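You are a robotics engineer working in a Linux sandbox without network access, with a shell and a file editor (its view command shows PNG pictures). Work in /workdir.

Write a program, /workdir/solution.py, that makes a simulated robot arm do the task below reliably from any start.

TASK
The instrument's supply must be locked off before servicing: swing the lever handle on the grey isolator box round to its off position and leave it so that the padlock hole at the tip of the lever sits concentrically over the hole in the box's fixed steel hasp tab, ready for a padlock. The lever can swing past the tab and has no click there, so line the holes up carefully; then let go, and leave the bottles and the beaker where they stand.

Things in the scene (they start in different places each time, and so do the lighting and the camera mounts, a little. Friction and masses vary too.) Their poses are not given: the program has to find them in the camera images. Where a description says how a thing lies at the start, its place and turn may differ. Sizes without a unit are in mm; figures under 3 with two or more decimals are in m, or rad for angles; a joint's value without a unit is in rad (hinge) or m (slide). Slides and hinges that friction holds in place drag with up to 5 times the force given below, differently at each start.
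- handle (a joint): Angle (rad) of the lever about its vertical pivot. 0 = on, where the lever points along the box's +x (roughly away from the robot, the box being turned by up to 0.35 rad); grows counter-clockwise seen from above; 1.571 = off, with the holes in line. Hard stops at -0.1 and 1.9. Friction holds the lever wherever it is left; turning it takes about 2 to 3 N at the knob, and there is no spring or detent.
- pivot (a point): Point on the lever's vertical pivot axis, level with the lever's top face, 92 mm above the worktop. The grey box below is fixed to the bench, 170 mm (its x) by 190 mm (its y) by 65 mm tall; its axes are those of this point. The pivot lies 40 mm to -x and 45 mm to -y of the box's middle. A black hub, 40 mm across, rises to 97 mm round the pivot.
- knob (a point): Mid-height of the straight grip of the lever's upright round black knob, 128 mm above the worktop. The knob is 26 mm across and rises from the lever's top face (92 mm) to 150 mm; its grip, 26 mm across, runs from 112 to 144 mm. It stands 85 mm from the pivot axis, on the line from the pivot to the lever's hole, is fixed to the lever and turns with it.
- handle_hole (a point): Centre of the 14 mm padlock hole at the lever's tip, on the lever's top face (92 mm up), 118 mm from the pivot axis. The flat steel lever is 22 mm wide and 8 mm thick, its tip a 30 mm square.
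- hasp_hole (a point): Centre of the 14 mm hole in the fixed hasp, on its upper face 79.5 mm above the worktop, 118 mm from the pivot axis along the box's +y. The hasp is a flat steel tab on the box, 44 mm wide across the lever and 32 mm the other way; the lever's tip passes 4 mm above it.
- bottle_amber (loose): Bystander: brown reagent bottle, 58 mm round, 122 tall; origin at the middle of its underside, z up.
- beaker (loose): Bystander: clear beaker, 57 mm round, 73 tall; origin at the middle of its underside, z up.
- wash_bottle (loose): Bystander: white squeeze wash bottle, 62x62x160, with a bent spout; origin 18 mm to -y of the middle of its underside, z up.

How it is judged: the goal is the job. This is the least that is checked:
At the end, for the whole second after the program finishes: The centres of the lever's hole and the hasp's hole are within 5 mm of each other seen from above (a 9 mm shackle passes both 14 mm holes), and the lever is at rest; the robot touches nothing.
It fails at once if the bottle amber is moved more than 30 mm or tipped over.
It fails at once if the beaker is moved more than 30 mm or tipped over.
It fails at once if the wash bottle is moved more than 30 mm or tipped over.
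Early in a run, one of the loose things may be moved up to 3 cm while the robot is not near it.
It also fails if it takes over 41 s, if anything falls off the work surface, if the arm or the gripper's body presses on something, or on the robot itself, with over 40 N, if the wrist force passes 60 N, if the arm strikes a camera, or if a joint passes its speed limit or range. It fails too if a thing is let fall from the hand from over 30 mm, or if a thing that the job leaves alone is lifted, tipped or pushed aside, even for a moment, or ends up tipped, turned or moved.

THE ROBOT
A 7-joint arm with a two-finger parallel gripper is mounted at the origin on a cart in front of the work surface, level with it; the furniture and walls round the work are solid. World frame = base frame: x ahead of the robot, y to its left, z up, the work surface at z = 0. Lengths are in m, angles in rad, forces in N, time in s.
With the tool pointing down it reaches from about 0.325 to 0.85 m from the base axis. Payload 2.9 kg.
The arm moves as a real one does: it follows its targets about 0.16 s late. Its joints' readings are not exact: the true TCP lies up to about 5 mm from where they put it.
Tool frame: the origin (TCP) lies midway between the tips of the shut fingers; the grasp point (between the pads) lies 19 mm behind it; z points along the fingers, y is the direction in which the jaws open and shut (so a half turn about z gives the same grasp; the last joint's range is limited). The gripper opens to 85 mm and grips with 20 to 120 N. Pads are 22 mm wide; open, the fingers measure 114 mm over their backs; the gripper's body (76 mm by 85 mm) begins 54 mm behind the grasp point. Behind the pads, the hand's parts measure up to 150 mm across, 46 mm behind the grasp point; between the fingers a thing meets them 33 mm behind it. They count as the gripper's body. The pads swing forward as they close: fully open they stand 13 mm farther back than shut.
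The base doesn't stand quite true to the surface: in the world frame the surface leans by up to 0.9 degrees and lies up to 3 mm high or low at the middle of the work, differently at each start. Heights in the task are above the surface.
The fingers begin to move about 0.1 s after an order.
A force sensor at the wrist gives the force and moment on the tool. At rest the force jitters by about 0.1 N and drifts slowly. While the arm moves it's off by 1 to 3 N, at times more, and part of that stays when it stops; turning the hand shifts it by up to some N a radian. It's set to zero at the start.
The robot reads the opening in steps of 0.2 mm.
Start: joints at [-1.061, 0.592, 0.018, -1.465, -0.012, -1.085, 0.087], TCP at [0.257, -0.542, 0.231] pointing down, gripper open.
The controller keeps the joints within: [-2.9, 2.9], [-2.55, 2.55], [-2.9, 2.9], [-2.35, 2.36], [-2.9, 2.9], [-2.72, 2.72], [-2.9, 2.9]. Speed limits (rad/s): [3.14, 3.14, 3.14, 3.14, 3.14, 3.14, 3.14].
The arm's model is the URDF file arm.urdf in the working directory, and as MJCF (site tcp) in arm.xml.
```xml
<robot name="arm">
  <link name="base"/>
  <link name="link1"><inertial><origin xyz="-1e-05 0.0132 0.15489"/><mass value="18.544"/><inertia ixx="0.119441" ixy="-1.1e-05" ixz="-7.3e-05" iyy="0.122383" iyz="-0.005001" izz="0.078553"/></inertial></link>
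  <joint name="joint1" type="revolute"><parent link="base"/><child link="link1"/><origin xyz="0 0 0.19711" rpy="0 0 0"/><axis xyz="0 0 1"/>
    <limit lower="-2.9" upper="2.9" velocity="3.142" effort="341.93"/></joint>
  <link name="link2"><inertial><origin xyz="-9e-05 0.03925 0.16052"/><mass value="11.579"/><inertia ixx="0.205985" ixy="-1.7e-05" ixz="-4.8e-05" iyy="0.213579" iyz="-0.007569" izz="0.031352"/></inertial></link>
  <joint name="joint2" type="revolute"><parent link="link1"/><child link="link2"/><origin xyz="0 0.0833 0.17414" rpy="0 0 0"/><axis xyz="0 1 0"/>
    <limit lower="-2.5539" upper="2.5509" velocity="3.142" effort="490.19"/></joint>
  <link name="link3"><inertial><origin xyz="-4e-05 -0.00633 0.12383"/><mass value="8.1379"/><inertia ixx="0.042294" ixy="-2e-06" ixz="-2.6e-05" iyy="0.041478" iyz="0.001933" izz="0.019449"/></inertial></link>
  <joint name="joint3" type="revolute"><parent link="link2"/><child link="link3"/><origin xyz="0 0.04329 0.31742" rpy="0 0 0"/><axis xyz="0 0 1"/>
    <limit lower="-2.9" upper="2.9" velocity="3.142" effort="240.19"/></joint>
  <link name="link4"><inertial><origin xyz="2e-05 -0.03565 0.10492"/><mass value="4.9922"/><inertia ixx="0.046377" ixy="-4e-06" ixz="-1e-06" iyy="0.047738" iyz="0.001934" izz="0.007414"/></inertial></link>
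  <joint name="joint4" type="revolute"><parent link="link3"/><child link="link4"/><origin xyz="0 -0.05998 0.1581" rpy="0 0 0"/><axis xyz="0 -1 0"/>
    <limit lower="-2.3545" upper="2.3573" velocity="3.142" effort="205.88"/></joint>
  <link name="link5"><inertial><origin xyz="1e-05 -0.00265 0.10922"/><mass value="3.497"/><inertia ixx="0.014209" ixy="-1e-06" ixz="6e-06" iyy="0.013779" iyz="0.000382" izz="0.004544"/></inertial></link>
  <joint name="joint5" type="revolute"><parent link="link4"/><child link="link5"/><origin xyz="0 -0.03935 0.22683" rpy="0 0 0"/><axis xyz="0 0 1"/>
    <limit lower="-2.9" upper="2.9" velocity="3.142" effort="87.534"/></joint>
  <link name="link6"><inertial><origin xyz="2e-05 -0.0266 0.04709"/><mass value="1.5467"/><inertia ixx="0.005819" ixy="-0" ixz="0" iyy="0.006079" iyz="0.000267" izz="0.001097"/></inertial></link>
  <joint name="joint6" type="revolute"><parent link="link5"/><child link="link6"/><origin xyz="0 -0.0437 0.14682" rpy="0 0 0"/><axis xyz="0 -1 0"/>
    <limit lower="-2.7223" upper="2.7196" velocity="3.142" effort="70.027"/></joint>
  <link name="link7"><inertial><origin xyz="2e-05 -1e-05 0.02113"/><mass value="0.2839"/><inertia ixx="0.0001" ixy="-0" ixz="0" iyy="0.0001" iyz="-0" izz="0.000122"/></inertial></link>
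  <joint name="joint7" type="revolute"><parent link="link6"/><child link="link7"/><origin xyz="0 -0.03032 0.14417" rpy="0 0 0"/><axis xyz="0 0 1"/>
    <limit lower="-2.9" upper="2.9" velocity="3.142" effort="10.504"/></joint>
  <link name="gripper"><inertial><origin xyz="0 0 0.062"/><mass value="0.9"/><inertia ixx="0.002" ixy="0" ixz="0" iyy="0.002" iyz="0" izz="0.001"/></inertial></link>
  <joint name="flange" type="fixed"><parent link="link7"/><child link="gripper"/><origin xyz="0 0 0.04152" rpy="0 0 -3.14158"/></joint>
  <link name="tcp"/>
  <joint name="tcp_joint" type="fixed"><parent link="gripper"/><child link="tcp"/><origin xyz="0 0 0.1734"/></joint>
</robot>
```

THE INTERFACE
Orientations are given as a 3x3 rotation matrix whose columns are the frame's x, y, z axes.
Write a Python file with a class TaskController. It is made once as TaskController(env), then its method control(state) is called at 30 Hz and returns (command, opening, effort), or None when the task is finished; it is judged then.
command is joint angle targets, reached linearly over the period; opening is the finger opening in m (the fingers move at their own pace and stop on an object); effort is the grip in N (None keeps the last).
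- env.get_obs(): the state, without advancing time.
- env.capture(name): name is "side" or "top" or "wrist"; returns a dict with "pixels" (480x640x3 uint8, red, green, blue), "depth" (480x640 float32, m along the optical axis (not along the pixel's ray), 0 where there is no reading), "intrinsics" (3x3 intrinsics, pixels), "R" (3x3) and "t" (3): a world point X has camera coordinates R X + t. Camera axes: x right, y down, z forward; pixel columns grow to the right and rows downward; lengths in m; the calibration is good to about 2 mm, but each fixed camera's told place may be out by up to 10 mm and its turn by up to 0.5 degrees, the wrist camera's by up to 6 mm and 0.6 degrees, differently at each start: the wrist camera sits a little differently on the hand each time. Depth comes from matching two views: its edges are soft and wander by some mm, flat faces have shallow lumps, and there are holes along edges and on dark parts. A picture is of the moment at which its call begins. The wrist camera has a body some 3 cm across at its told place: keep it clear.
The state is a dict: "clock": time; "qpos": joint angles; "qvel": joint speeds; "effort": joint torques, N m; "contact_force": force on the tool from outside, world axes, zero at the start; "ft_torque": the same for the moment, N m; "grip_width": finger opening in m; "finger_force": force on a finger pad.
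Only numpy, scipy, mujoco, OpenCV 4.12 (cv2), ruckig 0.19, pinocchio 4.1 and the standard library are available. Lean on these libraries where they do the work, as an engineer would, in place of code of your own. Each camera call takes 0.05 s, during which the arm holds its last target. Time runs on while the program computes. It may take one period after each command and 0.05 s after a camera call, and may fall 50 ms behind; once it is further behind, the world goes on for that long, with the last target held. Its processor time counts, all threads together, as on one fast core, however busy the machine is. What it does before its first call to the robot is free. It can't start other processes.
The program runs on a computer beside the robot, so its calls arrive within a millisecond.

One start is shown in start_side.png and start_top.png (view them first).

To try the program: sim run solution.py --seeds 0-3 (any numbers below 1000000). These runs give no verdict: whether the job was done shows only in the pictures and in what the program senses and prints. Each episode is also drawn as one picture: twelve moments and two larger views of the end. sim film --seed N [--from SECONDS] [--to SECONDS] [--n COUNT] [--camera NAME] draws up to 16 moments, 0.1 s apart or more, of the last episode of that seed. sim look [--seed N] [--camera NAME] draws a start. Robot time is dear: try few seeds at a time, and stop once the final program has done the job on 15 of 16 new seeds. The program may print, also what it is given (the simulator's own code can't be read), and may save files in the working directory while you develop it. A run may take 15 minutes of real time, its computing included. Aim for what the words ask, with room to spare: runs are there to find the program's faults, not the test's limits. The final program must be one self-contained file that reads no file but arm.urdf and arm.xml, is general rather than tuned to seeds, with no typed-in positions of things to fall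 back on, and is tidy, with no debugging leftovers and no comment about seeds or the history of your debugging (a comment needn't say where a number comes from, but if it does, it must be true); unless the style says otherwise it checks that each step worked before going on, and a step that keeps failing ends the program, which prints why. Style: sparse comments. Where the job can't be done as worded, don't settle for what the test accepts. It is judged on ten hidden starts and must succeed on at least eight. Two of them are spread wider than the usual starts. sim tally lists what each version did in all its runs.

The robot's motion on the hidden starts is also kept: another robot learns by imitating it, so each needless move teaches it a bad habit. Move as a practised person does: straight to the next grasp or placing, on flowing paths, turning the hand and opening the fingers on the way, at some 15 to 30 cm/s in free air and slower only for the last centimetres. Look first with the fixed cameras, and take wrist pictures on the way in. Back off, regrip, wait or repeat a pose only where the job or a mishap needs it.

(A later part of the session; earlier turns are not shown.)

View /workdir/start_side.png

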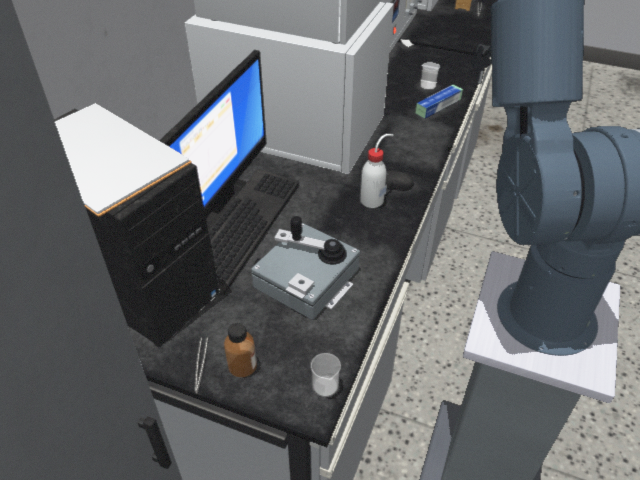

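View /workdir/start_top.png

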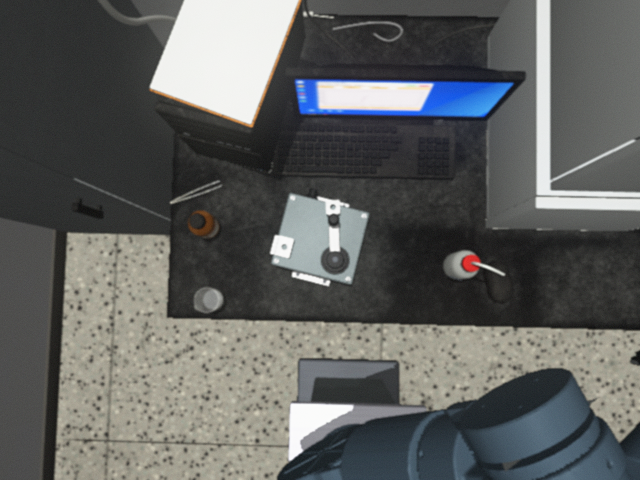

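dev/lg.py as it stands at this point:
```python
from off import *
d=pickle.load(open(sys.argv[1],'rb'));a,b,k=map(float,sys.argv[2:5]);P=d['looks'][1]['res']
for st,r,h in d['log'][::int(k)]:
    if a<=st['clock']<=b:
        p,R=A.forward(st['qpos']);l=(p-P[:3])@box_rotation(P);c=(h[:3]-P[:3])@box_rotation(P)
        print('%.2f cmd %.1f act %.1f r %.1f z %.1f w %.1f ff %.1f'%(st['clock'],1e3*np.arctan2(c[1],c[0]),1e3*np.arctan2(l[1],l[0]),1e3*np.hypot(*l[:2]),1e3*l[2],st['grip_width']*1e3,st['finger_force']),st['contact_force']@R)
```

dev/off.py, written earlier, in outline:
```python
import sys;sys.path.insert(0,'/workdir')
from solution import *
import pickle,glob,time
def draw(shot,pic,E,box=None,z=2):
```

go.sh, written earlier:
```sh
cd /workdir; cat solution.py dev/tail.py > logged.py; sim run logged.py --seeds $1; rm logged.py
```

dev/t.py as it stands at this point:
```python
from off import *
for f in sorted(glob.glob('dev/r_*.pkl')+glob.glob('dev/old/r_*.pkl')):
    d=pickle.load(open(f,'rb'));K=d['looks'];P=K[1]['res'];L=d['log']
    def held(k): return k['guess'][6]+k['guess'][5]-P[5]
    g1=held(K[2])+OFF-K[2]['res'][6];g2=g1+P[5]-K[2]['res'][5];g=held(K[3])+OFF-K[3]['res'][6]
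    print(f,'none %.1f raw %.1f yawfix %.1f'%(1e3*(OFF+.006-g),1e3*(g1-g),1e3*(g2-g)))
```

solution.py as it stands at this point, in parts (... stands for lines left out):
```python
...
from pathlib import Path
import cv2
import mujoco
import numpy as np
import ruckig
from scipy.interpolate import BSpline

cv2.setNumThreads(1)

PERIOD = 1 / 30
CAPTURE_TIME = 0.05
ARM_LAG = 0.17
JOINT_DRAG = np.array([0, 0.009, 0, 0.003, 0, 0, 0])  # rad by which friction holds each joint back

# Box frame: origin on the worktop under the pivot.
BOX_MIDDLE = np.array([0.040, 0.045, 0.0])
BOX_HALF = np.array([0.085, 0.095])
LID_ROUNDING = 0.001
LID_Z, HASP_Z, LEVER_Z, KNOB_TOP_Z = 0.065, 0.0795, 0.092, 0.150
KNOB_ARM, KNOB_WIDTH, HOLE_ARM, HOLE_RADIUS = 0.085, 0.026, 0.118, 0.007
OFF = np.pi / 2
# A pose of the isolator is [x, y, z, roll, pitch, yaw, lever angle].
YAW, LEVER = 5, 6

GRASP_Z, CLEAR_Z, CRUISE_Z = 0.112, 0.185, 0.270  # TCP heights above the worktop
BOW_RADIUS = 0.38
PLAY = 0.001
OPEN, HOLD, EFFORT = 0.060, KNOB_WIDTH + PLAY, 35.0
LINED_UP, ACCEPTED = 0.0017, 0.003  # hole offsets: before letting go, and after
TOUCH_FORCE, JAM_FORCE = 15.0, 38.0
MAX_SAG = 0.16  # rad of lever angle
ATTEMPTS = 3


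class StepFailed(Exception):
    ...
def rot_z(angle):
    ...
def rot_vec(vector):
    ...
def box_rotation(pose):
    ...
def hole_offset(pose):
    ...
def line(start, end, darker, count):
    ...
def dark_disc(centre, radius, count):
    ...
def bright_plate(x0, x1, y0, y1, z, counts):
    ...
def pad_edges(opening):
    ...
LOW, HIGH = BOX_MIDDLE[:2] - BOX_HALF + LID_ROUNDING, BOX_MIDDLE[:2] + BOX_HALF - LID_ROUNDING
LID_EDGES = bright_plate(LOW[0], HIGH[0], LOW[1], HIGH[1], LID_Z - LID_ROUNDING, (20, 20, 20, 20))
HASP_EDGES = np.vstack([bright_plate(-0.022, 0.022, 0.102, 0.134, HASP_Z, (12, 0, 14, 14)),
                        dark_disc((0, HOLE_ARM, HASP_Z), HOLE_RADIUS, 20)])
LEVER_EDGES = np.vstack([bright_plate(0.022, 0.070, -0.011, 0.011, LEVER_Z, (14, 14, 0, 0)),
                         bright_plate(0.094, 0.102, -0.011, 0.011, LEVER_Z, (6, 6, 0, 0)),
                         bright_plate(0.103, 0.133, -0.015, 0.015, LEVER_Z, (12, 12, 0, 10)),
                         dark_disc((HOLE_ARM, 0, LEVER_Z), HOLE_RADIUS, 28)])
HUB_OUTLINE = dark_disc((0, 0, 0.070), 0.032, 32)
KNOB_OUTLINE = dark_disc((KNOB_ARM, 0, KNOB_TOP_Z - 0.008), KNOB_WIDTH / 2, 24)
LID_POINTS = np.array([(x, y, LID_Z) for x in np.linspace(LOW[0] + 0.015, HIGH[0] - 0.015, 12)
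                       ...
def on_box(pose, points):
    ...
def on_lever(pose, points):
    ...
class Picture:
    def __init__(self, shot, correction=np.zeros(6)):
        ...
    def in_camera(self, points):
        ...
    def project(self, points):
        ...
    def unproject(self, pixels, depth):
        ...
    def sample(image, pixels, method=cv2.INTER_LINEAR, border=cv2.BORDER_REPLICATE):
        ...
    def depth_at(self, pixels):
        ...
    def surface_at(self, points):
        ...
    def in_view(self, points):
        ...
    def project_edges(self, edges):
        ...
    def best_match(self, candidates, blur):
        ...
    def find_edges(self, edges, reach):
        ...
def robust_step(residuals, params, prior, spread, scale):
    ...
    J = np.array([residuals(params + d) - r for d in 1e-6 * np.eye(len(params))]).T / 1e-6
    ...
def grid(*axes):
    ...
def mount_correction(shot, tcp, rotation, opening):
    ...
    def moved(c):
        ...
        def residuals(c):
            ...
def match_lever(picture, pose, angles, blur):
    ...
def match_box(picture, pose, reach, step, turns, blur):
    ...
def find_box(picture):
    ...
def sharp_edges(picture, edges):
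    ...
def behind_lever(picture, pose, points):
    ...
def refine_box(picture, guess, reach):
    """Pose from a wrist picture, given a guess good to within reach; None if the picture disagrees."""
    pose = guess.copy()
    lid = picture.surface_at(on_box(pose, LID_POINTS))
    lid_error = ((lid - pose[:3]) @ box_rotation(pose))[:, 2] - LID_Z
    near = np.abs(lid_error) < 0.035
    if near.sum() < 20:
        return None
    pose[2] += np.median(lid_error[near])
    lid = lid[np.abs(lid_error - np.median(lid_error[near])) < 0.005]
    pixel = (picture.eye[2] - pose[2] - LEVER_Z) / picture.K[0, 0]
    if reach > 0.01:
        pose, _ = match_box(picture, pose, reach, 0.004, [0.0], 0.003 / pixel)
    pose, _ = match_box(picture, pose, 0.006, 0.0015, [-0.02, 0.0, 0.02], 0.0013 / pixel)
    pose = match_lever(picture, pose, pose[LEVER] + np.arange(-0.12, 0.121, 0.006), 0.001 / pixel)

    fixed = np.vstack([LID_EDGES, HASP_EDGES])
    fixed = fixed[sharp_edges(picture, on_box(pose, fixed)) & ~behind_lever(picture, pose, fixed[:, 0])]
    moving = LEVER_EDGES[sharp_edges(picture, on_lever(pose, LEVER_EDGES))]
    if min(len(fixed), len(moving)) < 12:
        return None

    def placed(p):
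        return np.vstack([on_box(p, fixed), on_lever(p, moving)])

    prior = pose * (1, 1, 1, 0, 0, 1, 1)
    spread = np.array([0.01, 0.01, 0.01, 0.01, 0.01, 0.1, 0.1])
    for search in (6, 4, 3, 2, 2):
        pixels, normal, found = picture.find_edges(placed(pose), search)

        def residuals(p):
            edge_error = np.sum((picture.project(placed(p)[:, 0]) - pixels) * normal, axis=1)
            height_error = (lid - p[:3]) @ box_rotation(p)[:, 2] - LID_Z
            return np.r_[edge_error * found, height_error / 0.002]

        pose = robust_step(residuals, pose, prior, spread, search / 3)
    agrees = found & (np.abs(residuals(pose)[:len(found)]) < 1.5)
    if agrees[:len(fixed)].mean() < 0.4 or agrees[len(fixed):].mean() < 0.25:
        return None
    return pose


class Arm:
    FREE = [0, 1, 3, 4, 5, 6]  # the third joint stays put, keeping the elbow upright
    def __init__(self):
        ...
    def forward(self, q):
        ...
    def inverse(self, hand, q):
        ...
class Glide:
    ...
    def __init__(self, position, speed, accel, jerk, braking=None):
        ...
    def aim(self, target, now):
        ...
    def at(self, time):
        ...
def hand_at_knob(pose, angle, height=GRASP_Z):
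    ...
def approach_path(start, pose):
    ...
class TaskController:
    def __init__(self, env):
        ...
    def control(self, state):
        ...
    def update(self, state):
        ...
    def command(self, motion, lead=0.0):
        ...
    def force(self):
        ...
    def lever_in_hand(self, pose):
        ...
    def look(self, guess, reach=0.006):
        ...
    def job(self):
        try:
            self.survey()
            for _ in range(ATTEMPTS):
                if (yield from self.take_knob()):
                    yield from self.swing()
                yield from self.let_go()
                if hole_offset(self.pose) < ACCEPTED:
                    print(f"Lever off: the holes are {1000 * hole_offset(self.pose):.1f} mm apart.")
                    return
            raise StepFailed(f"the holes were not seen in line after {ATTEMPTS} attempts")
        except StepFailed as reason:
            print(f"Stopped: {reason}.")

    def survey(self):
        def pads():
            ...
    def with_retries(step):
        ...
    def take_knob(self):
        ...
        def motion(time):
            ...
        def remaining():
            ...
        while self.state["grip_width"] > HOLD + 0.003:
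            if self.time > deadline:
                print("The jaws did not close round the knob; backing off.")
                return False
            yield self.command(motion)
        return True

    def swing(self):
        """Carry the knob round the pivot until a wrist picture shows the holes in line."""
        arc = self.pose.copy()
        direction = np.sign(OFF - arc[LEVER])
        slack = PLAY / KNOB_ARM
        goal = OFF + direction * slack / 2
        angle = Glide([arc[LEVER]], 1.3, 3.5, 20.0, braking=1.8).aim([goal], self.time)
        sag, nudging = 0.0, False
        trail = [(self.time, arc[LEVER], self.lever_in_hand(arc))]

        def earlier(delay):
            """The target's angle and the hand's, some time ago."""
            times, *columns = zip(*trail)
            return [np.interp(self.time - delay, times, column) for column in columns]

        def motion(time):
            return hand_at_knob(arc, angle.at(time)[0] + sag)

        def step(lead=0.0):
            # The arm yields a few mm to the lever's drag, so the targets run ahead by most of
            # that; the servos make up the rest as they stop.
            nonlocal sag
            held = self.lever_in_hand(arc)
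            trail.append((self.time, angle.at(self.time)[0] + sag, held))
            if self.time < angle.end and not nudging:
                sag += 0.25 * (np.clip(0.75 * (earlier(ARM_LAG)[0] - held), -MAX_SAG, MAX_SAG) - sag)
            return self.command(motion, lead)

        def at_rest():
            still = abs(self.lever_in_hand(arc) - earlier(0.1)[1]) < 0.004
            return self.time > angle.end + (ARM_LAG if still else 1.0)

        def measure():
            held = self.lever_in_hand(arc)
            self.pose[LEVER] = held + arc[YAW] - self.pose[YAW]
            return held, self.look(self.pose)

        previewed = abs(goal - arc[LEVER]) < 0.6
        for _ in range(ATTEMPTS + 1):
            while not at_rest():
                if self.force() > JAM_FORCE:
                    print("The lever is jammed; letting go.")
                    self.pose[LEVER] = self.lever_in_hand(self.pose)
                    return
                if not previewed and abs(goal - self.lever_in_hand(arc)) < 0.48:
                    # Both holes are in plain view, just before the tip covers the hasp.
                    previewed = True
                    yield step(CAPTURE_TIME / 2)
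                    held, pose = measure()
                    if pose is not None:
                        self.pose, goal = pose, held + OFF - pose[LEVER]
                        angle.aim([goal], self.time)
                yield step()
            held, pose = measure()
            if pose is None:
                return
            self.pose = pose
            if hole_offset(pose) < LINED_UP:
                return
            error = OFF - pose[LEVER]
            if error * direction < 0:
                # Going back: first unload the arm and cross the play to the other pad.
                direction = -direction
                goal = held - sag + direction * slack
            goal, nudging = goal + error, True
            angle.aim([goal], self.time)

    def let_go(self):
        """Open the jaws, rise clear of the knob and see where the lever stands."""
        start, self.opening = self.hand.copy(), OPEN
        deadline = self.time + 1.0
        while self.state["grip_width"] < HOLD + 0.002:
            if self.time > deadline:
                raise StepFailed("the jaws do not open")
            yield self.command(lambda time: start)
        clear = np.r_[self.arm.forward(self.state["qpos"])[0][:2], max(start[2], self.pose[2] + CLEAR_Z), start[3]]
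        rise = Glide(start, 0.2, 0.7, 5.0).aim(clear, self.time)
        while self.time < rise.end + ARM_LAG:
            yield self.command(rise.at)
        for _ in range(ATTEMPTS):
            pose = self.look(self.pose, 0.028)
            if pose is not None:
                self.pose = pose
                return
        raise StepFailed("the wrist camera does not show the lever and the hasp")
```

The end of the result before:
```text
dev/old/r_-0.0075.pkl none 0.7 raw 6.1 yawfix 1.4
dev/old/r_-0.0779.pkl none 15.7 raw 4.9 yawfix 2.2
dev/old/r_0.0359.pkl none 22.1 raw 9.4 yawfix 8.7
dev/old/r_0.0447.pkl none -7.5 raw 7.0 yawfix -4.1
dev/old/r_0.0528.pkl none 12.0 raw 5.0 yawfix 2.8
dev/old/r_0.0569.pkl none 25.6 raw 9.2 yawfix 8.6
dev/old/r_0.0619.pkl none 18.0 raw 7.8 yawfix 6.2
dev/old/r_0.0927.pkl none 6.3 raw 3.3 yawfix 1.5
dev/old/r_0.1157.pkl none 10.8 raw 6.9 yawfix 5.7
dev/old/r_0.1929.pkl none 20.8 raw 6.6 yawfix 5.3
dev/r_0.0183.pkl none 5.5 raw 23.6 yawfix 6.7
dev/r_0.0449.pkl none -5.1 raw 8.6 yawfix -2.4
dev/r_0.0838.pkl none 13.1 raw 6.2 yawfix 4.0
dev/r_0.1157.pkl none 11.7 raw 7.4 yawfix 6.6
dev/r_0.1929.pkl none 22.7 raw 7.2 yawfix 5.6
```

```bash
cd /workdir; python - <<'E'
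s=open('/workdir/solution.py').read()
a=s.index("    def swing(self)");b=s.index("    def let_go(self)")
s=s[:a]+'''    def swing(self):
        """Carry the knob round the pivot, returning at the moment to open the jaws."""
        arc = self.pose.copy()
        direction = np.sign(OFF - arc[LEVER])
        goal = OFF + direction * PLAY / 2 / KNOB_ARM
        angle = Glide([arc[LEVER]], 1.3, 3.5, 20.0, braking=1.6).aim([goal], self.time)
        looks = [gap for gap in (0.48, 0.10) if gap < abs(goal - arc[LEVER])]
        sag = 0.0
        trail = [(self.time, arc[LEVER], self.lever_in_hand(arc))]

        def earlier(delay):
            """The target's angle and the hand's, some time ago."""
            times, *columns = zip(*trail)
            return [np.interp(self.time - delay, times, column) for column in columns]

        def motion(time):
            return hand_at_knob(arc, angle.at(time)[0] + sag)

        def step(lead=0.0):
            # The arm yields a few mm to the lever's drag, so the targets run that far ahead.
            nonlocal sag
            held = self.lever_in_hand(arc)
            trail.append((self.time, angle.at(self.time)[0] + sag, held))
            sag += 0.2 * (np.clip(earlier(ARM_LAG)[0] - held, -MAX_SAG, MAX_SAG) - sag)
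            return self.command(motion, lead)

        def gap_after(delay):
            held = self.lever_in_hand(arc)
            speed = (held - earlier(PERIOD)[1]) / PERIOD
            return (goal - held - speed * delay) * direction

        # The fingers answer sooner than the arm, and the lever stops as soon as they open.
        while gap_after(FINGER_LAG) > 0.004:
            if self.force() > JAM_FORCE or self.time > angle.end + 2.0:
                print("The lever does not follow; letting go.")
                self.pose[LEVER] = self.lever_in_hand(self.pose)
                return
            if looks and gap_after(PERIOD) < looks[0]:
                looks.pop(0)
                yield step(CAPTURE_TIME / 2)
                held = self.lever_in_hand(arc)
                pose = self.look(np.r_[self.pose[:LEVER], held + arc[YAW] - self.pose[YAW]])
                if pose is not None:
                    self.pose, goal = pose, held + OFF - pose[LEVER]
                    if looks:
                        angle.aim([goal], self.time)
                    else:
                        sag += goal - angle.at(angle.end)[0]
            yield step()
        self.pose[LEVER] = OFF

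'''+s[b:]
s=s.replace("""                    if looks:
                        angle.aim([goal], self.time)
                    else:
                        sag += goal - angle.at(angle.end)[0]
""","""                    # The target never turns back: opening the jaws ends the swing.
                    if looks or (goal - angle.at(angle.end)[0]) * direction > 0:
                        angle.aim([goal], self.time)
""")
s=s.replace("LINED_UP, ACCEPTED = 0.0017, 0.003  # hole offsets: before letting go, and after","LINED_UP = 0.0025").replace("< ACCEPTED","< LINED_UP").replace("ARM_LAG = 0.17","ARM_LAG, FINGER_LAG = 0.17, 0.1")
open('/workdir/solution.py','w').write(s)
E
mv dev/r_* dev/old; sh dev/go.sh 8-11 | grep -v drawn;sh dev/go.sh 1 | grep -v drawn;  python dev/lg.py dev/r_0.19*.pkl 5.8 6.8 1;python dev/lg.py dev/r_0.04*.pkl 5.4 6.2 1
```

```text
seed 8: ran (8.51 s, 0.06 s of it while the program computed)
  peaks (forces smoothed over 0.04 s; joint_speed as a share of its limit): {'wrist_N': 8.22, 'joint_speed': 0.35}
  printed:
    look 2.99 [458.8, 116.5, -5.8, -3.0, 10.6, 277.6, 473.0]
    look 3.38 [459.1, 115.7, -4.6, -9.4, 14.3, 277.1, 466.5]
    look 5.16 [459.6, 117.6, -4.6, 5.3, 16.9, 278.3, 1099.7]
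    look 5.61 [460.3, 117.9, -5.1, 2.5, 2.1, 277.5, 1481.9]
    look 7.12 [460.4, 115.9, -4.0, -9.6, 5.6, 270.3, 1578.9]
    Lever off: the holes are 1.0 mm apart.
    /workdir/dev/r_0.1159.pkl [-1.9  1.2 -0.9 -0.   2.3  2.4]
seed 9: ran (8.32 s, 0.07 s of it while the program computed)
  peaks (forces smoothed over 0.04 s; joint_speed as a share of its limit): {'wrist_N': 6.13, 'joint_speed': 0.39}
  printed:
    look 2.90 [498.2, 45.4, -2.3, 0.8, 7.4, 737.4, 377.3]
    look 3.28 [498.4, 44.7, -3.2, 6.4, 8.1, 726.5, 390.6]
    look 5.10 [496.4, 44.8, -4.2, 3.0, 17.1, 737.8, 1081.8]
    look 5.58 [497.8, 45.0, -2.8, -3.8, 6.5, 743.6, 1476.4]
    look 6.93 [495.0, 44.8, -3.0, -1.3, 24.8, 731.7, 1577.1]
    Lever off: the holes are 0.7 mm apart.
    /workdir/dev/r_0.0448.pkl [ 2.8  0.1 -1.5  0.9  1.   0.4]
seed 10: ran (8.27 s, 0.06 s of it while the program computed)
  peaks (forces smoothed over 0.04 s; joint_speed as a share of its limit): {'wrist_N': 5.85, 'joint_speed': 0.35}
  printed:
    look 2.83 [467.3, 84.3, -1.5, 11.0, 18.3, -6.6, 263.4]
    look 3.21 [467.9, 83.9, -1.4, 6.3, 18.2, -6.3, 259.5]
    look 5.16 [469.1, 84.4, -1.7, 5.2, 15.5, -2.3, 1114.3]
    look 5.58 [468.8, 85.0, -2.5, 6.3, 14.6, -3.5, 1475.4]
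    look 6.89 [468.0, 84.0, -1.1, 0.4, 21.9, -6.5, 1568.0]
    Lever off: the holes are 0.3 mm apart.
    /workdir/dev/r_0.0840.pkl [-3.   2.2  3.4  0.4 -1.5 -1. ]
seed 11: ran (8.01 s, 0.06 s of it while the program computed)
  peaks (forces smoothed over 0.04 s; joint_speed as a share of its limit): {'wrist_N': 10.38, 'joint_speed': 0.35}
  printed:
    look 2.46 [441.5, 21.2, -6.9, -7.0, 6.4, -307.7, 43.2]
    look 2.81 [440.2, 17.9, -6.1, -9.9, 10.8, -311.9, 47.3]
    look 4.92 [442.6, 19.4, -6.7, 0.7, -6.3, -294.0, 1092.9]
    look 5.38 [442.6, 19.5, -6.4, -3.8, -6.6, -307.6, 1489.7]
    look 6.62 [442.2, 18.3, -5.7, -9.1, -1.0, -317.0, 1571.5]
    Lever off: the holes are 0.1 mm apart.
    /workdir/dev/r_0.0183.pkl [ 1.7  3.5  3.2 -0.2  3.3  1.8]
4 run
seed 1: ran (8.58 s)
  peaks (forces smoothed over 0.04 s; joint_speed as a share of its limit): {'wrist_N': 11.11, 'joint_speed': 0.37}
  printed:
    look 3.13 [440.6, 192.4, -2.4, 0.0, 14.4, 292.2, 141.6]
    look 3.52 [441.2, 192.5, -2.2, -6.2, 15.8, 291.7, 139.1]
    look 5.57 [441.8, 193.5, -3.0, -3.3, 18.9, 293.3, 1132.8]
    look 5.95 [441.7, 193.8, -2.9, -6.5, 17.0, 292.7, 1475.0]
    look 7.20 [441.6, 192.9, -1.9, -9.0, 20.2, 291.5, 1558.6]
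    Lever off: the holes are 1.4 mm apart.
    /workdir/dev/r_0.1929.pkl [-3.3  2.  -0.4 -0.  -0.8 -0.6]
1 run
5.82 cmd 1514.8 act 1342.5 r 82.7 z 111.8 w 27.0 ff 3.6 [7.02 5.55 6.35]
5.85 cmd 1532.2 act 1371.3 r 82.8 z 111.8 w 27.0 ff 3.5 [6.62 5.46 5.72]
5.88 cmd 1547.5 act 1397.4 r 82.7 z 111.8 w 27.0 ff 3.5 [6.95 5.46 5.68]
5.92 cmd 1561.0 act 1421.1 r 82.7 z 111.8 w 27.0 ff 3.5 [7.32 5.38 5.28]
5.95 cmd 1580.2 act 1443.3 r 82.7 z 111.8 w 27.0 ff 3.5 [7.21 5.27 4.89]
5.98 cmd 1594.3 act 1464.2 r 82.7 z 111.8 w 27.0 ff 3.5 [6.61 4.77 4.14]
6.07 cmd 1600.2 act 1507.0 r 82.7 z 111.7 w 27.0 ff 3.5 [ 6.6   5.86 -0.07]
6.10 cmd 1600.2 act 1520.3 r 82.7 z 111.6 w 27.0 ff 3.4 [ 6.87  5.43 -1.17]
6.13 cmd 1600.2 act 1530.4 r 82.7 z 111.6 w 27.0 ff 3.4 [ 6.68  5.92 -2.9 ]
6.17 cmd 1600.2 act 1537.6 r 82.6 z 111.5 w 27.0 ff 3.4 [ 6.11  5.55 -5.7 ]
6.20 cmd 1600.2 act 1542.9 r 82.6 z 111.4 w 27.0 ff 3.3 [ 5.65  5.5  -7.02]
6.23 cmd 1599.9 act 1562.5 r 82.3 z 110.7 w 30.5 ff 0.2 [ 5.24  0.14 -1.39]
6.27 cmd 1598.6 act 1586.4 r 81.7 z 109.7 w 35.3 ff 0.0 [ 3.77 -2.51 -0.01]
6.30 cmd 1597.1 act 1592.5 r 81.6 z 109.4 w 40.3 ff 0.0 [ 3.92 -1.21  0.37]
6.33 cmd 1595.6 act 1593.0 r 81.8 z 109.6 w 45.3 ff 0.0 [ 4.23 -1.03 -0.32]
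6.37 cmd 1594.3 act 1593.8 r 82.1 z 109.9 w 50.2 ff 0.0 [ 3.81 -1.48 -0.2 ]
6.40 cmd 1593.2 act 1592.0 r 82.7 z 110.2 w 55.2 ff 0.0 [ 4.53 -0.91 -0.06]
6.43 cmd 1592.2 act 1589.1 r 83.1 z 111.1 w 59.2 ff 0.0 [ 4.55 -0.82  0.21]
6.47 cmd 1591.4 act 1581.0 r 83.4 z 112.8 w 60.0 ff 0.0 [ 3.9  -1.44  0.49]
6.50 cmd 1590.7 act 1567.5 r 83.9 z 114.9 w 60.0 ff 0.0 [ 3.62 -0.9   0.01]
6.53 cmd 1590.1 act 1557.7 r 84.5 z 117.2 w 60.0 ff 0.0 [4.62 0.09 0.17]
6.57 cmd 1589.6 act 1564.8 r 84.4 z 119.7 w 60.0 ff 0.0 [ 4.97 -0.27  0.34]
6.60 cmd 1589.1 act 1582.9 r 83.7 z 122.8 w 60.0 ff 0.0 [ 4.06 -1.82  1.18]
6.63 cmd 1588.6 act 1591.9 r 83.2 z 126.8 w 60.0 ff 0.0 [ 3.51 -1.86  0.67]
6.67 cmd 1588.1 act 1588.2 r 83.1 z 131.8 w 60.0 ff 0.0 [ 3.48 -1.9  -0.15]
6.70 cmd 1587.5 act 1578.3 r 83.4 z 137.4 w 60.0 ff 0.0 [ 3.16 -2.27 -0.28]
6.73 cmd 1586.8 act 1568.0 r 83.8 z 143.2 w 60.0 ff 0.0 [ 3.5  -1.47 -0.67]
6.77 cmd 1585.9 act 1560.5 r 83.9 z 149.2 w 60.0 ff 0.0 [ 4.04 -1.   -0.49]
6.80 cmd 1584.9 act 1556.8 r 83.9 z 155.2 w 60.0 ff 0.0 [ 4.6  -1.29  0.78]
5.42 cmd 1518.5 act 1372.9 r 85.6 z 114.0 w 27.0 ff 1.7 [-1.81  2.25 -0.03]
5.45 cmd 1535.9 act 1396.6 r 86.1 z 113.9 w 27.0 ff 1.7 [-1.28  2.16 -0.2 ]
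5.48 cmd 1551.5 act 1419.0 r 86.5 z 113.9 w 27.0 ff 1.7 [-1.24  1.23 -0.43]
5.52 cmd 1565.4 act 1439.8 r 86.9 z 113.9 w 27.0 ff 1.7 [-0.96  1.33 -1.33]
5.55 cmd 1577.6 act 1458.9 r 87.3 z 113.8 w 27.0 ff 1.7 [-1.53  2.04 -1.24]
5.58 cmd 1592.6 act 1476.4 r 87.8 z 113.7 w 27.0 ff 1.7 [-1.27  1.66 -1.2 ]
5.62 cmd 1602.8 act 1492.5 r 88.1 z 113.5 w 27.0 ff 1.7 [-0.74  1.92 -2.15]
5.70 cmd 1607.3 act 1529.0 r 88.2 z 113.0 w 27.0 ff 1.9 [ 0.47  1.66 -3.64]
5.73 cmd 1610.3 act 1541.2 r 88.3 z 112.7 w 27.0 ff 1.9 [ 0.7   1.46 -3.96]
5.77 cmd 1612.6 act 1550.6 r 88.3 z 112.4 w 27.0 ff 1.9 [ 1.36  2.07 -4.18]
5.80 cmd 1614.4 act 1557.7 r 88.3 z 112.1 w 27.0 ff 1.9 [ 1.55  2.12 -3.79]
5.83 cmd 1614.4 act 1564.5 r 88.3 z 111.8 w 27.0 ff 2.0 [ 2.88  2.51 -3.77]
5.87 cmd 1614.4 act 1572.1 r 88.2 z 111.6 w 27.0 ff 2.1 [ 4.13  2.93 -3.55]
5.90 cmd 1614.4 act 1580.6 r 88.0 z 111.4 w 27.0 ff 2.2 [ 5.04  3.06 -2.98]
5.93 cmd 1614.4 act 1588.7 r 87.8 z 111.2 w 27.0 ff 2.2 [ 5.35  2.6  -2.76]
5.97 cmd 1614.4 act 1604.5 r 87.5 z 110.9 w 30.5 ff 0.0 [ 2.13 -1.31 -0.1 ]
6.00 cmd 1614.0 act 1620.2 r 87.1 z 110.6 w 35.3 ff 0.0 [ 1.97 -2.69  0.01]
6.03 cmd 1613.5 act 1624.0 r 86.8 z 110.6 w 40.3 ff 0.0 [ 1.61 -1.79 -0.04]
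6.07 cmd 1613.1 act 1623.2 r 86.7 z 110.7 w 45.3 ff 0.0 [ 1.91 -1.29  0.39]
6.10 cmd 1612.6 act 1622.7 r 86.5 z 111.1 w 50.2 ff 0.0 [ 2.26 -1.53  0.59]
6.13 cmd 1612.2 act 1619.4 r 85.9 z 112.1 w 55.2 ff 0.0 [ 1.91 -1.66  0.6 ]
6.17 cmd 1611.8 act 1612.2 r 85.4 z 113.4 w 59.2 ff 0.0 [ 1.4  -1.6   0.32]
6.20 cmd 1611.4 act 1602.6 r 85.1 z 114.9 w 60.0 ff 0.0 [ 2.11 -1.56  0.82]
```

```bash
cd /workdir; sed -i 's/(0.48, 0.10)/(0.48, 0.12)/' solution.py
for c in "0.05 9" "-0.05 5"; do set -- $c
sed "s/self.pose, goal = pose, held + OFF - pose\[LEVER\]/self.pose, goal = pose, held + OFF - pose[LEVER] + $1/" solution.py | cat - dev/tail.py > fault.py; sim run fault.py --seeds $2 | grep -v drawn; done; rm fault.py; sed -n '/^class TaskController/,$p' solution.py
```

```text
seed 9: ran (11.13 s, 0.07 s of it while the program computed)
  peaks (forces smoothed over 0.04 s; joint_speed as a share of its limit): {'wrist_N': 6.13, 'joint_speed': 0.39}
  printed:
    look 2.90 [498.2, 45.4, -2.3, 0.8, 7.4, 737.4, 377.3]
    look 3.28 [498.4, 44.7, -3.2, 6.4, 8.1, 726.5, 390.6]
    look 5.10 [496.4, 44.8, -4.2, 3.0, 17.1, 737.8, 1081.8]
    look 5.62 [497.8, 44.8, -2.2, -6.5, 7.4, 743.4, 1512.4]
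    look 6.97 [494.6, 44.8, -2.6, -5.2, 26.0, 732.5, 1624.9]
    look 9.75 [495.2, 44.8, -3.1, -0.8, 23.9, 731.5, 1575.7]
    Lever off: the holes are 0.6 mm apart.
    /workdir/dev/r_0.0448.pkl [ 2.8  0.1 -1.5  0.9  1.   0.4]
1 run
seed 5: ran (11.27 s, 0.07 s of it while the program computed)
  peaks (forces smoothed over 0.04 s; joint_speed as a share of its limit): {'wrist_N': 16.22, 'joint_speed': 0.35}
  printed:
    look 2.70 [432.7, 92.1, -3.2, 13.5, 2.9, -66.7, -10.5]
    look 3.08 [433.1, 92.3, -3.2, 6.9, 5.6, -66.1, -16.7]
    look 5.23 [433.5, 93.2, -4.2, 12.4, 6.1, -63.7, 1095.1]
    look 5.55 [433.7, 92.5, -3.3, 2.8, 6.7, -61.9, 1399.9]
    look 6.77 [433.0, 92.7, -3.2, 7.2, 10.4, -65.7, 1503.7]
    look 9.88 [433.0, 92.6, -3.3, 9.3, 11.2, -65.9, 1564.8]
    Lever off: the holes are 0.7 mm apart.
    /workdir/dev/r_0.0926.pkl [ 1.8 -5.   1.1  1.3  1.8  1.6]
1 run
class TaskController:
    def __init__(self, env):
        self.env, self.arm = env, Arm()
        self.state = env.get_obs()
        self.q = np.array(self.state["qpos"], float)
        tcp, rotation = self.arm.forward(self.q)
        self.hand = np.r_[tcp, np.arctan2(rotation[1, 0], rotation[0, 0])]
        self.start_lean = self.q - self.arm.inverse(self.hand, self.q)
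        self.opening, self.time = OPEN, 0.0
        self.correction = self.pose = None
        self.steps = self.job()

    def control(self, state):
        self.update(state)
        return next(self.steps, None)

    def update(self, state):
        # A long hold-up pauses the motion rather than making the targets jump.
        self.time += min(state["clock"] - self.state["clock"], CAPTURE_TIME + 0.005)
        self.state = state

    def command(self, motion, lead=0.0):
        self.hand = motion(self.time + PERIOD + lead)
        self.q = self.arm.inverse(self.hand, self.q)
        speed = (self.arm.inverse(motion(self.time + 2 * PERIOD + lead), self.q) - self.q) / PERIOD
        self.start_lean *= 0.93
        return self.q + self.start_lean + JOINT_DRAG * np.tanh(speed / 0.04), self.opening, EFFORT

    def force(self):
        return np.linalg.norm(self.state["contact_force"])

    def lever_in_hand(self, pose):
        """The lever angle at which the knob is midway between the jaws."""
        x, y, _ = (self.arm.forward(self.state["qpos"])[0] - pose[:3]) @ box_rotation(pose)
        return np.arctan2(y, x)

    def look(self, guess, reach=0.006):
        pose = refine_box(Picture(self.env.capture("wrist"), self.correction), guess, reach)
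        self.update(self.env.get_obs())
        return pose

    def job(self):
        try:
            self.survey()
            for _ in range(ATTEMPTS):
                if (yield from self.take_knob()):
                    yield from self.swing()
                yield from self.let_go()
                if hole_offset(self.pose) < LINED_UP:
                    print(f"Lever off: the holes are {1000 * hole_offset(self.pose):.1f} mm apart.")
                    return
            raise StepFailed(f"the holes were not seen in line after {ATTEMPTS} attempts")
        except StepFailed as reason:
            print(f"Stopped: {reason}.")

    def survey(self):
        def pads():
            state = self.env.get_obs()
            return mount_correction(self.env.capture("wrist"), *self.arm.forward(state["qpos"]), state["grip_width"])

        self.correction = self.with_retries(pads)
        self.pose = self.with_retries(lambda: find_box(Picture(self.env.capture("top"))))
        self.update(self.env.get_obs())

    @staticmethod
    def with_retries(step):
        for _ in range(ATTEMPTS - 1):
            try:
                return step()
            except StepFailed:
                pass
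        return step()

    def take_knob(self):
        """Travel to the knob, correcting the aim from wrist pictures, and close the jaws round it."""
        distance, hands = approach_path(self.hand, self.pose)
        progress = Glide([0.0], 0.28, 0.7, 3.0, braking=0.22).aim([distance[-1]], self.time)
        shift = Glide(np.zeros(4), 0.3, 0.6, 5.0).aim(np.zeros(4), self.time)

        def motion(time):
            s = progress.at(time)[0]
            return np.array([np.interp(s, distance, column) for column in hands.T]) + shift.at(time)

        def remaining():
            return distance[-1] - progress.at(self.time)[0]

        looks, seen = [d for d in (0.16, 0.075) if d < distance[-1]], distance[-1] < 0.16
        while self.time < max(progress.end, shift.end):
            if looks and remaining() < looks[0]:
                looks.pop(0)
                yield self.command(motion, CAPTURE_TIME / 2)
                pose = self.look(self.pose, 0.006 if seen else 0.028)
                if pose is not None:
                    self.pose, seen = pose, True
                    shift.aim(hand_at_knob(pose, pose[LEVER]) - hands[-1], self.time)
            if self.force() > TOUCH_FORCE or not (seen or looks):
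                print("The way to the knob is not as expected; backing off.")
                return False
            if remaining() < 0.012:
                self.opening = HOLD
            yield self.command(motion)
        self.opening = HOLD
        deadline = self.time + 1.0
        while self.state["grip_width"] > HOLD + 0.003:
            if self.time > deadline:
                print("The jaws did not close round the knob; backing off.")
                return False
            yield self.command(motion)
        return True

    def swing(self):
        """Carry the knob round the pivot, returning at the moment to open the jaws."""
        arc = self.pose.copy()
        direction = np.sign(OFF - arc[LEVER])
        goal = OFF + direction * PLAY / 2 / KNOB_ARM
        angle = Glide([arc[LEVER]], 1.3, 3.5, 20.0, braking=1.6).aim([goal], self.time)
        looks = [gap for gap in (0.48, 0.12) if gap < abs(goal - arc[LEVER])]
        sag = 0.0
        trail = [(self.time, arc[LEVER], self.lever_in_hand(arc))]

        def earlier(delay):
            """The target's angle and the hand's, some time ago."""
            times, *columns = zip(*trail)
            return [np.interp(self.time - delay, times, column) for column in columns]

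        def motion(time):
            return hand_at_knob(arc, angle.at(time)[0] + sag)

        def step(lead=0.0):
            # The arm yields a few mm to the lever's drag, so the targets run that far ahead.
            nonlocal sag
            held = self.lever_in_hand(arc)
            trail.append((self.time, angle.at(self.time)[0] + sag, held))
            sag += 0.2 * (np.clip(earlier(ARM_LAG)[0] - held, -MAX_SAG, MAX_SAG) - sag)
            return self.command(motion, lead)

        def gap_after(delay):
            held = self.lever_in_hand(arc)
            speed = (held - earlier(PERIOD)[1]) / PERIOD
            return (goal - held - speed * delay) * direction

        # The fingers answer sooner than the arm, and the lever stops as soon as they open.
        while gap_after(FINGER_LAG) > 0.004:
            if self.force() > JAM_FORCE or self.time > angle.end + 2.0:
                print("The lever does not follow; letting go.")
                self.pose[LEVER] = self.lever_in_hand(self.pose)
                return
            if looks and gap_after(PERIOD) < looks[0]:
                looks.pop(0)
                yield step(CAPTURE_TIME / 2)
                held = self.lever_in_hand(arc)
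                pose = self.look(np.r_[self.pose[:LEVER], held + arc[YAW] - self.pose[YAW]])
                if pose is not None:
                    self.pose, goal = pose, held + OFF - pose[LEVER]
                    # The target never turns back: opening the jaws ends the swing.
                    if looks or (goal - angle.at(angle.end)[0]) * direction > 0:
                        angle.aim([goal], self.time)
            yield step()
        self.pose[LEVER] = OFF

    def let_go(self):
        """Open the jaws, rise clear of the knob and see where the lever stands."""
        start, self.opening = self.hand.copy(), OPEN
        deadline = self.time + 1.0
        while self.state["grip_width"] < HOLD + 0.002:
            if self.time > deadline:
                raise StepFailed("the jaws do not open")
            yield self.command(lambda time: start)
        clear = np.r_[self.arm.forward(self.state["qpos"])[0][:2], max(start[2], self.pose[2] + CLEAR_Z), start[3]]
        rise = Glide(start, 0.2, 0.7, 5.0).aim(clear, self.time)
        while self.time < rise.end + ARM_LAG:
            yield self.command(rise.at)
        for _ in range(ATTEMPTS):
            pose = self.look(self.pose, 0.028)
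            if pose is not None:
                self.pose = pose
                return
        raise StepFailed("the wrist camera does not show the lever and the hasp")
```

```bash
cd /workdir; python - <<'E'
s=open('/workdir/solution.py').read()
def rep(a,b):
    global s
    assert s.count(a)==1,a
    s=s.replace(a,b)
rep("self.look(self.pose, 0.006 if seen else 0.028)","self.look(self.pose, WIDE_SEARCH)")
rep("self.look(self.pose, 0.028)","self.look(self.pose, WIDE_SEARCH)")
rep("def look(self, guess, reach=0.006)","def look(self, guess, reach=NEAR_SEARCH)")
rep("if reach > 0.01:","if reach > NEAR_SEARCH:")
rep("match_box(picture, pose, 0.006, 0.0015","match_box(picture, pose, NEAR_SEARCH, 0.0015")
rep("LINED_UP = 0.0025\n","LINED_UP = 0.0025\nNEAR_SEARCH, WIDE_SEARCH = 0.006, 0.028\n")
rep("looks, seen = [d for d in (0.16, 0.075) if d < distance[-1]], distance[-1] < 0.16","looks = [d for d in (0.16, 0.075) if d < distance[-1]]\n        seen = len(looks) < 2  # a second try starts from a wrist picture taken over the knob")
open('/workdir/solution.py','w').write(s)
E
cat > dev/t.py <<'E'
from off import *
e=[]
for f in sorted(glob.glob('dev/r_*.pkl')+glob.glob('dev/old/r_*.pkl')):
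    d=pickle.load(open(f,'rb'));k=d['looks'][1];p=Picture(k['shot'],d['corr'])
    for g in (k['guess'],d['looks'][0]['guess']):
        r=refine_box(p,g,.028);e.append(np.nan if r is None else 1e3*np.linalg.norm((hand_at_knob(r,r[6])-hand_at_knob(k['res'],k['res'][6]))[:3]))
print(np.array(e))
E
python dev/t.py && sim run solution.py --seeds 100-107 | grep -v drawn
```

```text
[0.   0.09 0.   0.04 0.   0.36 0.   0.1  0.   0.11 0.   0.13 0.   0.05 0.   0.15 0.   0.04 0.   0.15 0.   0.16 0.   0.11 0.   0.05 0.   0.36 0.   0.13 0.   0.15 0.
 0.16 0.   0.11 0.   0.08]
seed 100: ran (8.55 s)
  peaks (forces smoothed over 0.04 s; joint_speed as a share of its limit): {'wrist_N': 14.24, 'joint_speed': 0.35}
  printed:
    Lever off: the holes are 0.8 mm apart.
seed 101: ran (8.38 s, 0.07 s of it while the program computed)
  peaks (forces smoothed over 0.04 s; joint_speed as a share of its limit): {'wrist_N': 14.41, 'joint_speed': 0.36}
  printed:
    Lever off: the holes are 0.3 mm apart.
seed 102: ran (7.91 s, 0.06 s of it while the program computed)
  peaks (forces smoothed over 0.04 s; joint_speed as a share of its limit): {'wrist_N': 7.94, 'joint_speed': 0.36}
  printed:
    Lever off: the holes are 0.5 mm apart.
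seed 103: ran (7.61 s, 0.06 s of it while the program computed)
  peaks (forces smoothed over 0.04 s; joint_speed as a share of its limit): {'wrist_N': 8.94, 'joint_speed': 0.37}
  printed:
    Lever off: the holes are 0.9 mm apart.
seed 104: ran (8.15 s)
  peaks (forces smoothed over 0.04 s; joint_speed as a share of its limit): {'wrist_N': 5.51, 'joint_speed': 0.34}
  printed:
    Lever off: the holes are 0.5 mm apart.
seed 105: ran (8.3 s, 0.05 s of it while the program computed)
  peaks (forces smoothed over 0.04 s; joint_speed as a share of its limit): {'wrist_N': 6.25, 'joint_speed': 0.38}
  printed:
    Lever off: the holes are 1.2 mm apart.
seed 106: ran (7.78 s)
  peaks (forces smoothed over 0.04 s; joint_speed as a share of its limit): {'wrist_N': 13.19, 'joint_speed': 0.37}
  printed:
    Lever off: the holes are 0.5 mm apart.
seed 107: ran (8.42 s)
  peaks (forces smoothed over 0.04 s; joint_speed as a share of its limit): {'wrist_N': 5.77, 'joint_speed': 0.36}
  printed:
    Lever off: the holes are 0.7 mm apart.
8 run
```

```bash
cd /workdir; sim run solution.py --seeds 108-115 | grep -v drawn; python - <<'E'
import cv2,glob,numpy as np
W=[];T=[]
for s in range(100,116):
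    im=cv2.imread(glob.glob('pics/film_*_%d.png'%s)[0]);w=im[675+80:675+260,200:380].astype(float);w=(w/np.percentile(w,99)).clip(0,1)**.8*255
    W.append(cv2.resize(w.astype(np.uint8),None,fx=2,fy=2,interpolation=cv2.INTER_CUBIC));T.append(np.vstack([im[:225,:300],im[450:675,900:]])[np.r_[50:215,275:440],30:250])
cv2.imwrite('dev/a.png',np.vstack([np.hstack(W[i:i+4]) for i in range(0,16,4)]))
cv2.imwrite('dev/b.png',cv2.resize((np.vstack([np.hstack(T[i:i+8]) for i in (0,8)])/255.)**.7*255,None,fx=1.1,fy=1.1).astype(np.uint8))
E
sim tally | tail -8
```

View /workdir/dev/a.png

View /workdir/dev/b.png

```text
seed 108: ran (8.54 s, 0.06 s of it while the program computed)
  peaks (forces smoothed over 0.04 s; joint_speed as a share of its limit): {'wrist_N': 13.9, 'joint_speed': 0.35}
  printed:
    Lever off: the holes are 1.0 mm apart.
seed 109: ran (8.23 s, 0.05 s of it while the program computed)
  peaks (forces smoothed over 0.04 s; joint_speed as a share of its limit): {'wrist_N': 15.33, 'joint_speed': 0.35}
  printed:
    Lever off: the holes are 0.6 mm apart.
seed 110: ran (8.38 s, 0.07 s of it while the program computed)
  peaks (forces smoothed over 0.04 s; joint_speed as a share of its limit): {'wrist_N': 13.3, 'joint_speed': 0.36}
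  printed:
    Lever off: the holes are 0.1 mm apart.
seed 111: ran (8.44 s, 0.06 s of it while the program computed)
  peaks (forces smoothed over 0.04 s; joint_speed as a share of its limit): {'wrist_N': 12.72, 'joint_speed': 0.38}
  printed:
    Lever off: the holes are 0.5 mm apart.
seed 112: ran (8.51 s, 0.06 s of it while the program computed)
  peaks (forces smoothed over 0.04 s; joint_speed as a share of its limit): {'wrist_N': 11.71, 'joint_speed': 0.38}
  printed:
    Lever off: the holes are 0.8 mm apart.
seed 113: ran (8.27 s, 0.06 s of it while the program computed)
  peaks (forces smoothed over 0.04 s; joint_speed as a share of its limit): {'wrist_N': 10.76, 'joint_speed': 0.37}
  printed:
    Lever off: the holes are 0.0 mm apart.
seed 114: ran (8.2 s, 0.05 s of it while the program computed)
  peaks (forces smoothed over 0.04 s; joint_speed as a share of its limit): {'wrist_N': 7.25, 'joint_speed': 0.37}
  printed:
    Lever off: the holes are 0.1 mm apart.
seed 115: ran (8.45 s)
  peaks (forces smoothed over 0.04 s; joint_speed as a share of its limit): {'wrist_N': 8.66, 'joint_speed': 0.38}
  printed:
    Lever off: the holes are 0.4 mm apart.
8 run
version 3, logged.py: 3 runs, on seeds 0-2; peak wrist force 12 N, highest fall 0 mm, largest shift of a thing to be left alone 0 mm
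version 4, logged.py: 10 runs, on seeds 0-9; peak wrist force 16 N, highest fall 0 mm, largest shift of a thing to be left alone 0 mm
version 5, logged.py: 3 runs, on seeds 1,8-9; peak wrist force 11 N, highest fall 0 mm, largest shift of a thing to be left alone 0 mm
version 6, logged.py: 5 runs, on seeds 1,8-11; peak wrist force 12 N, highest fall 0 mm, largest shift of a thing to be left alone 0 mm
version 7, logged.py: 5 runs, on seeds 1,8-11; peak wrist force 11 N, highest fall 0 mm, largest shift of a thing to be left alone 0 mm
version 8, fault.py: 1 runs, on seeds 9; peak wrist force 6 N, highest fall 0 mm, largest shift of a thing to be left alone 0 mm
version 9, fault.py: 1 runs, on seeds 5; peak wrist force 16 N, highest fall 0 mm, largest shift of a thing to be left alone 0 mm
version 10, solution.py as it stands: 16 runs, on seeds 100-115; peak wrist force 15 N, highest fall 0 mm, largest shift of a thing to be left alone 0 mm
```

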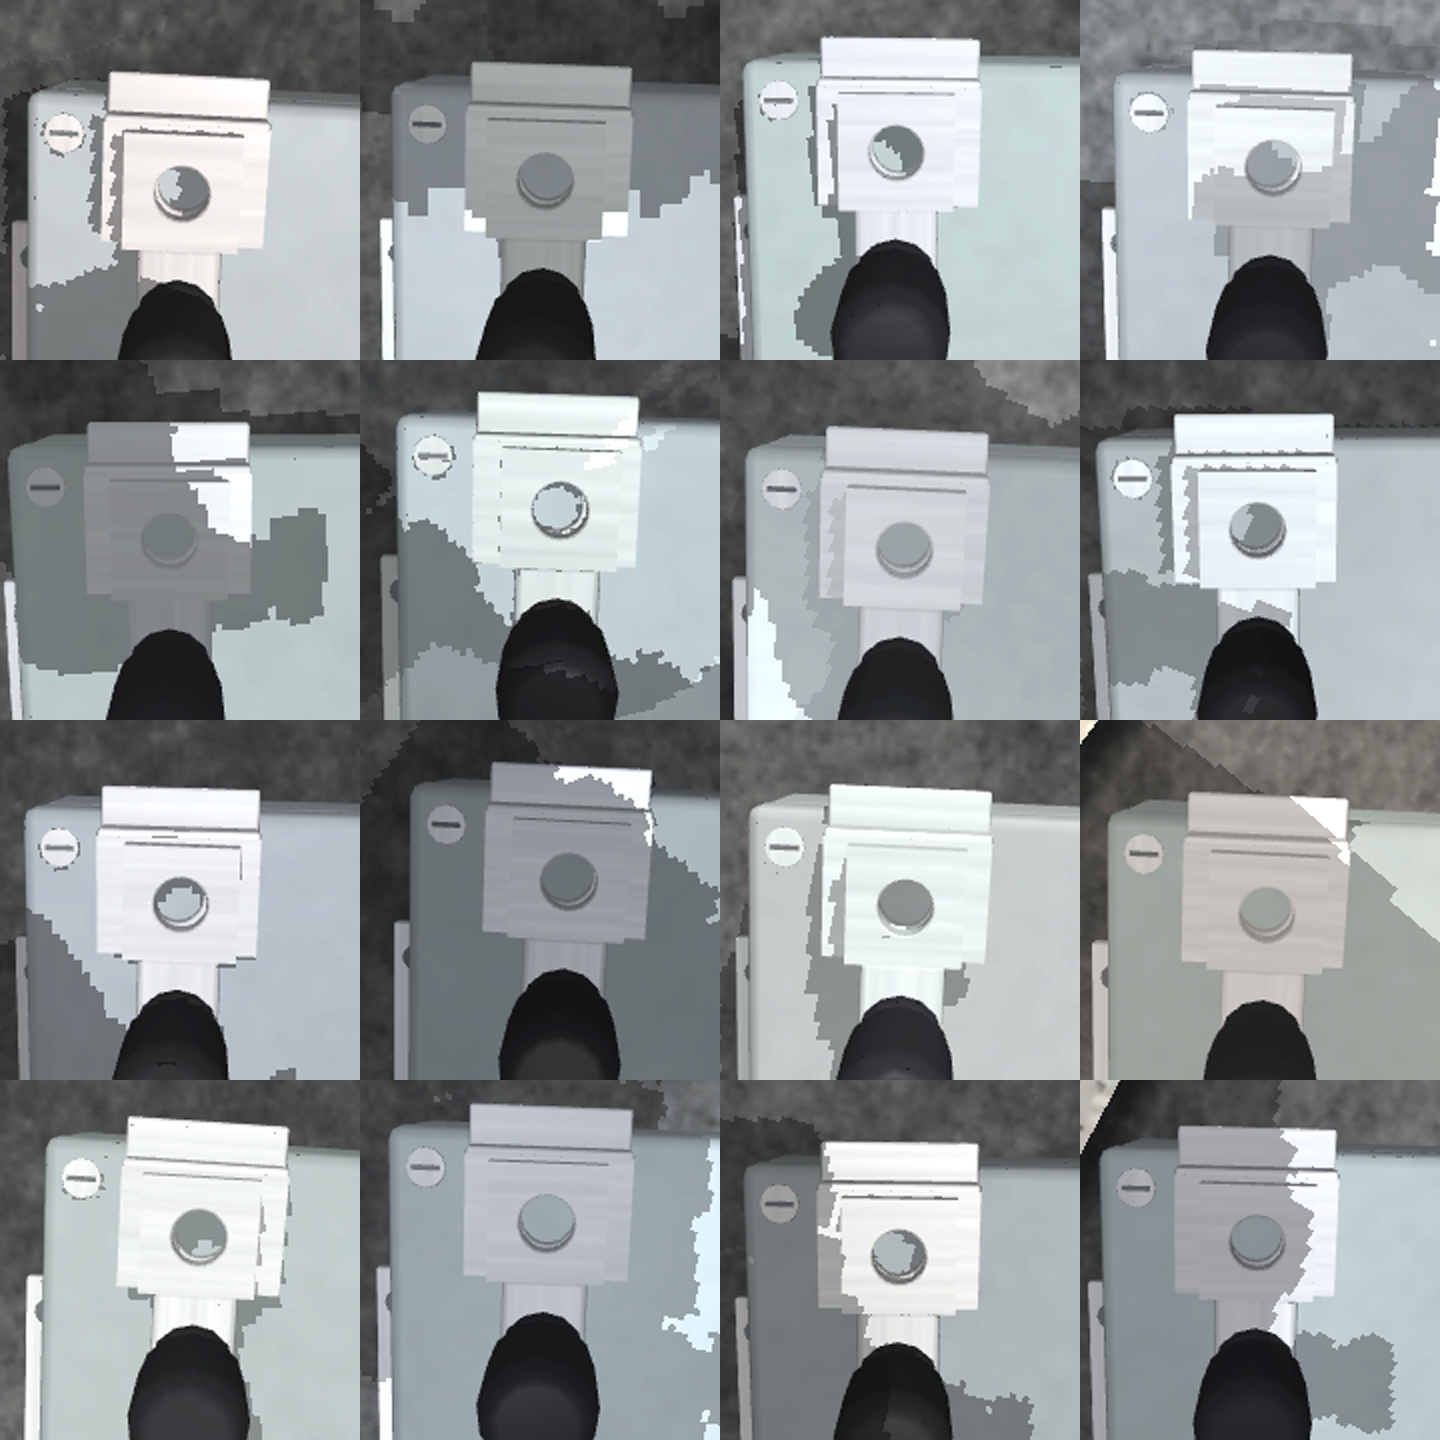

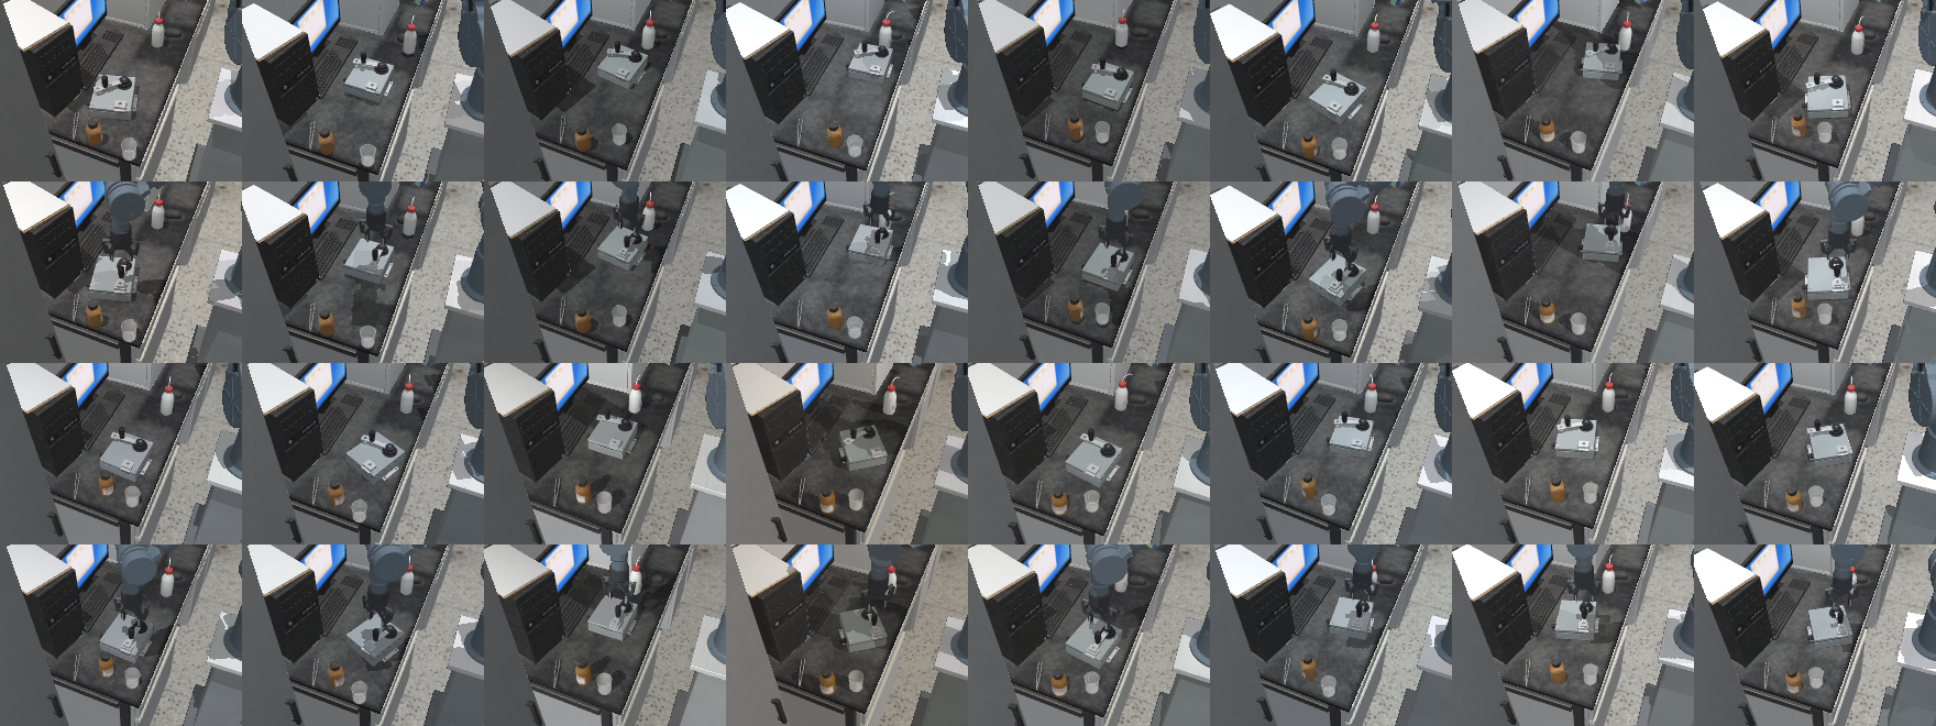

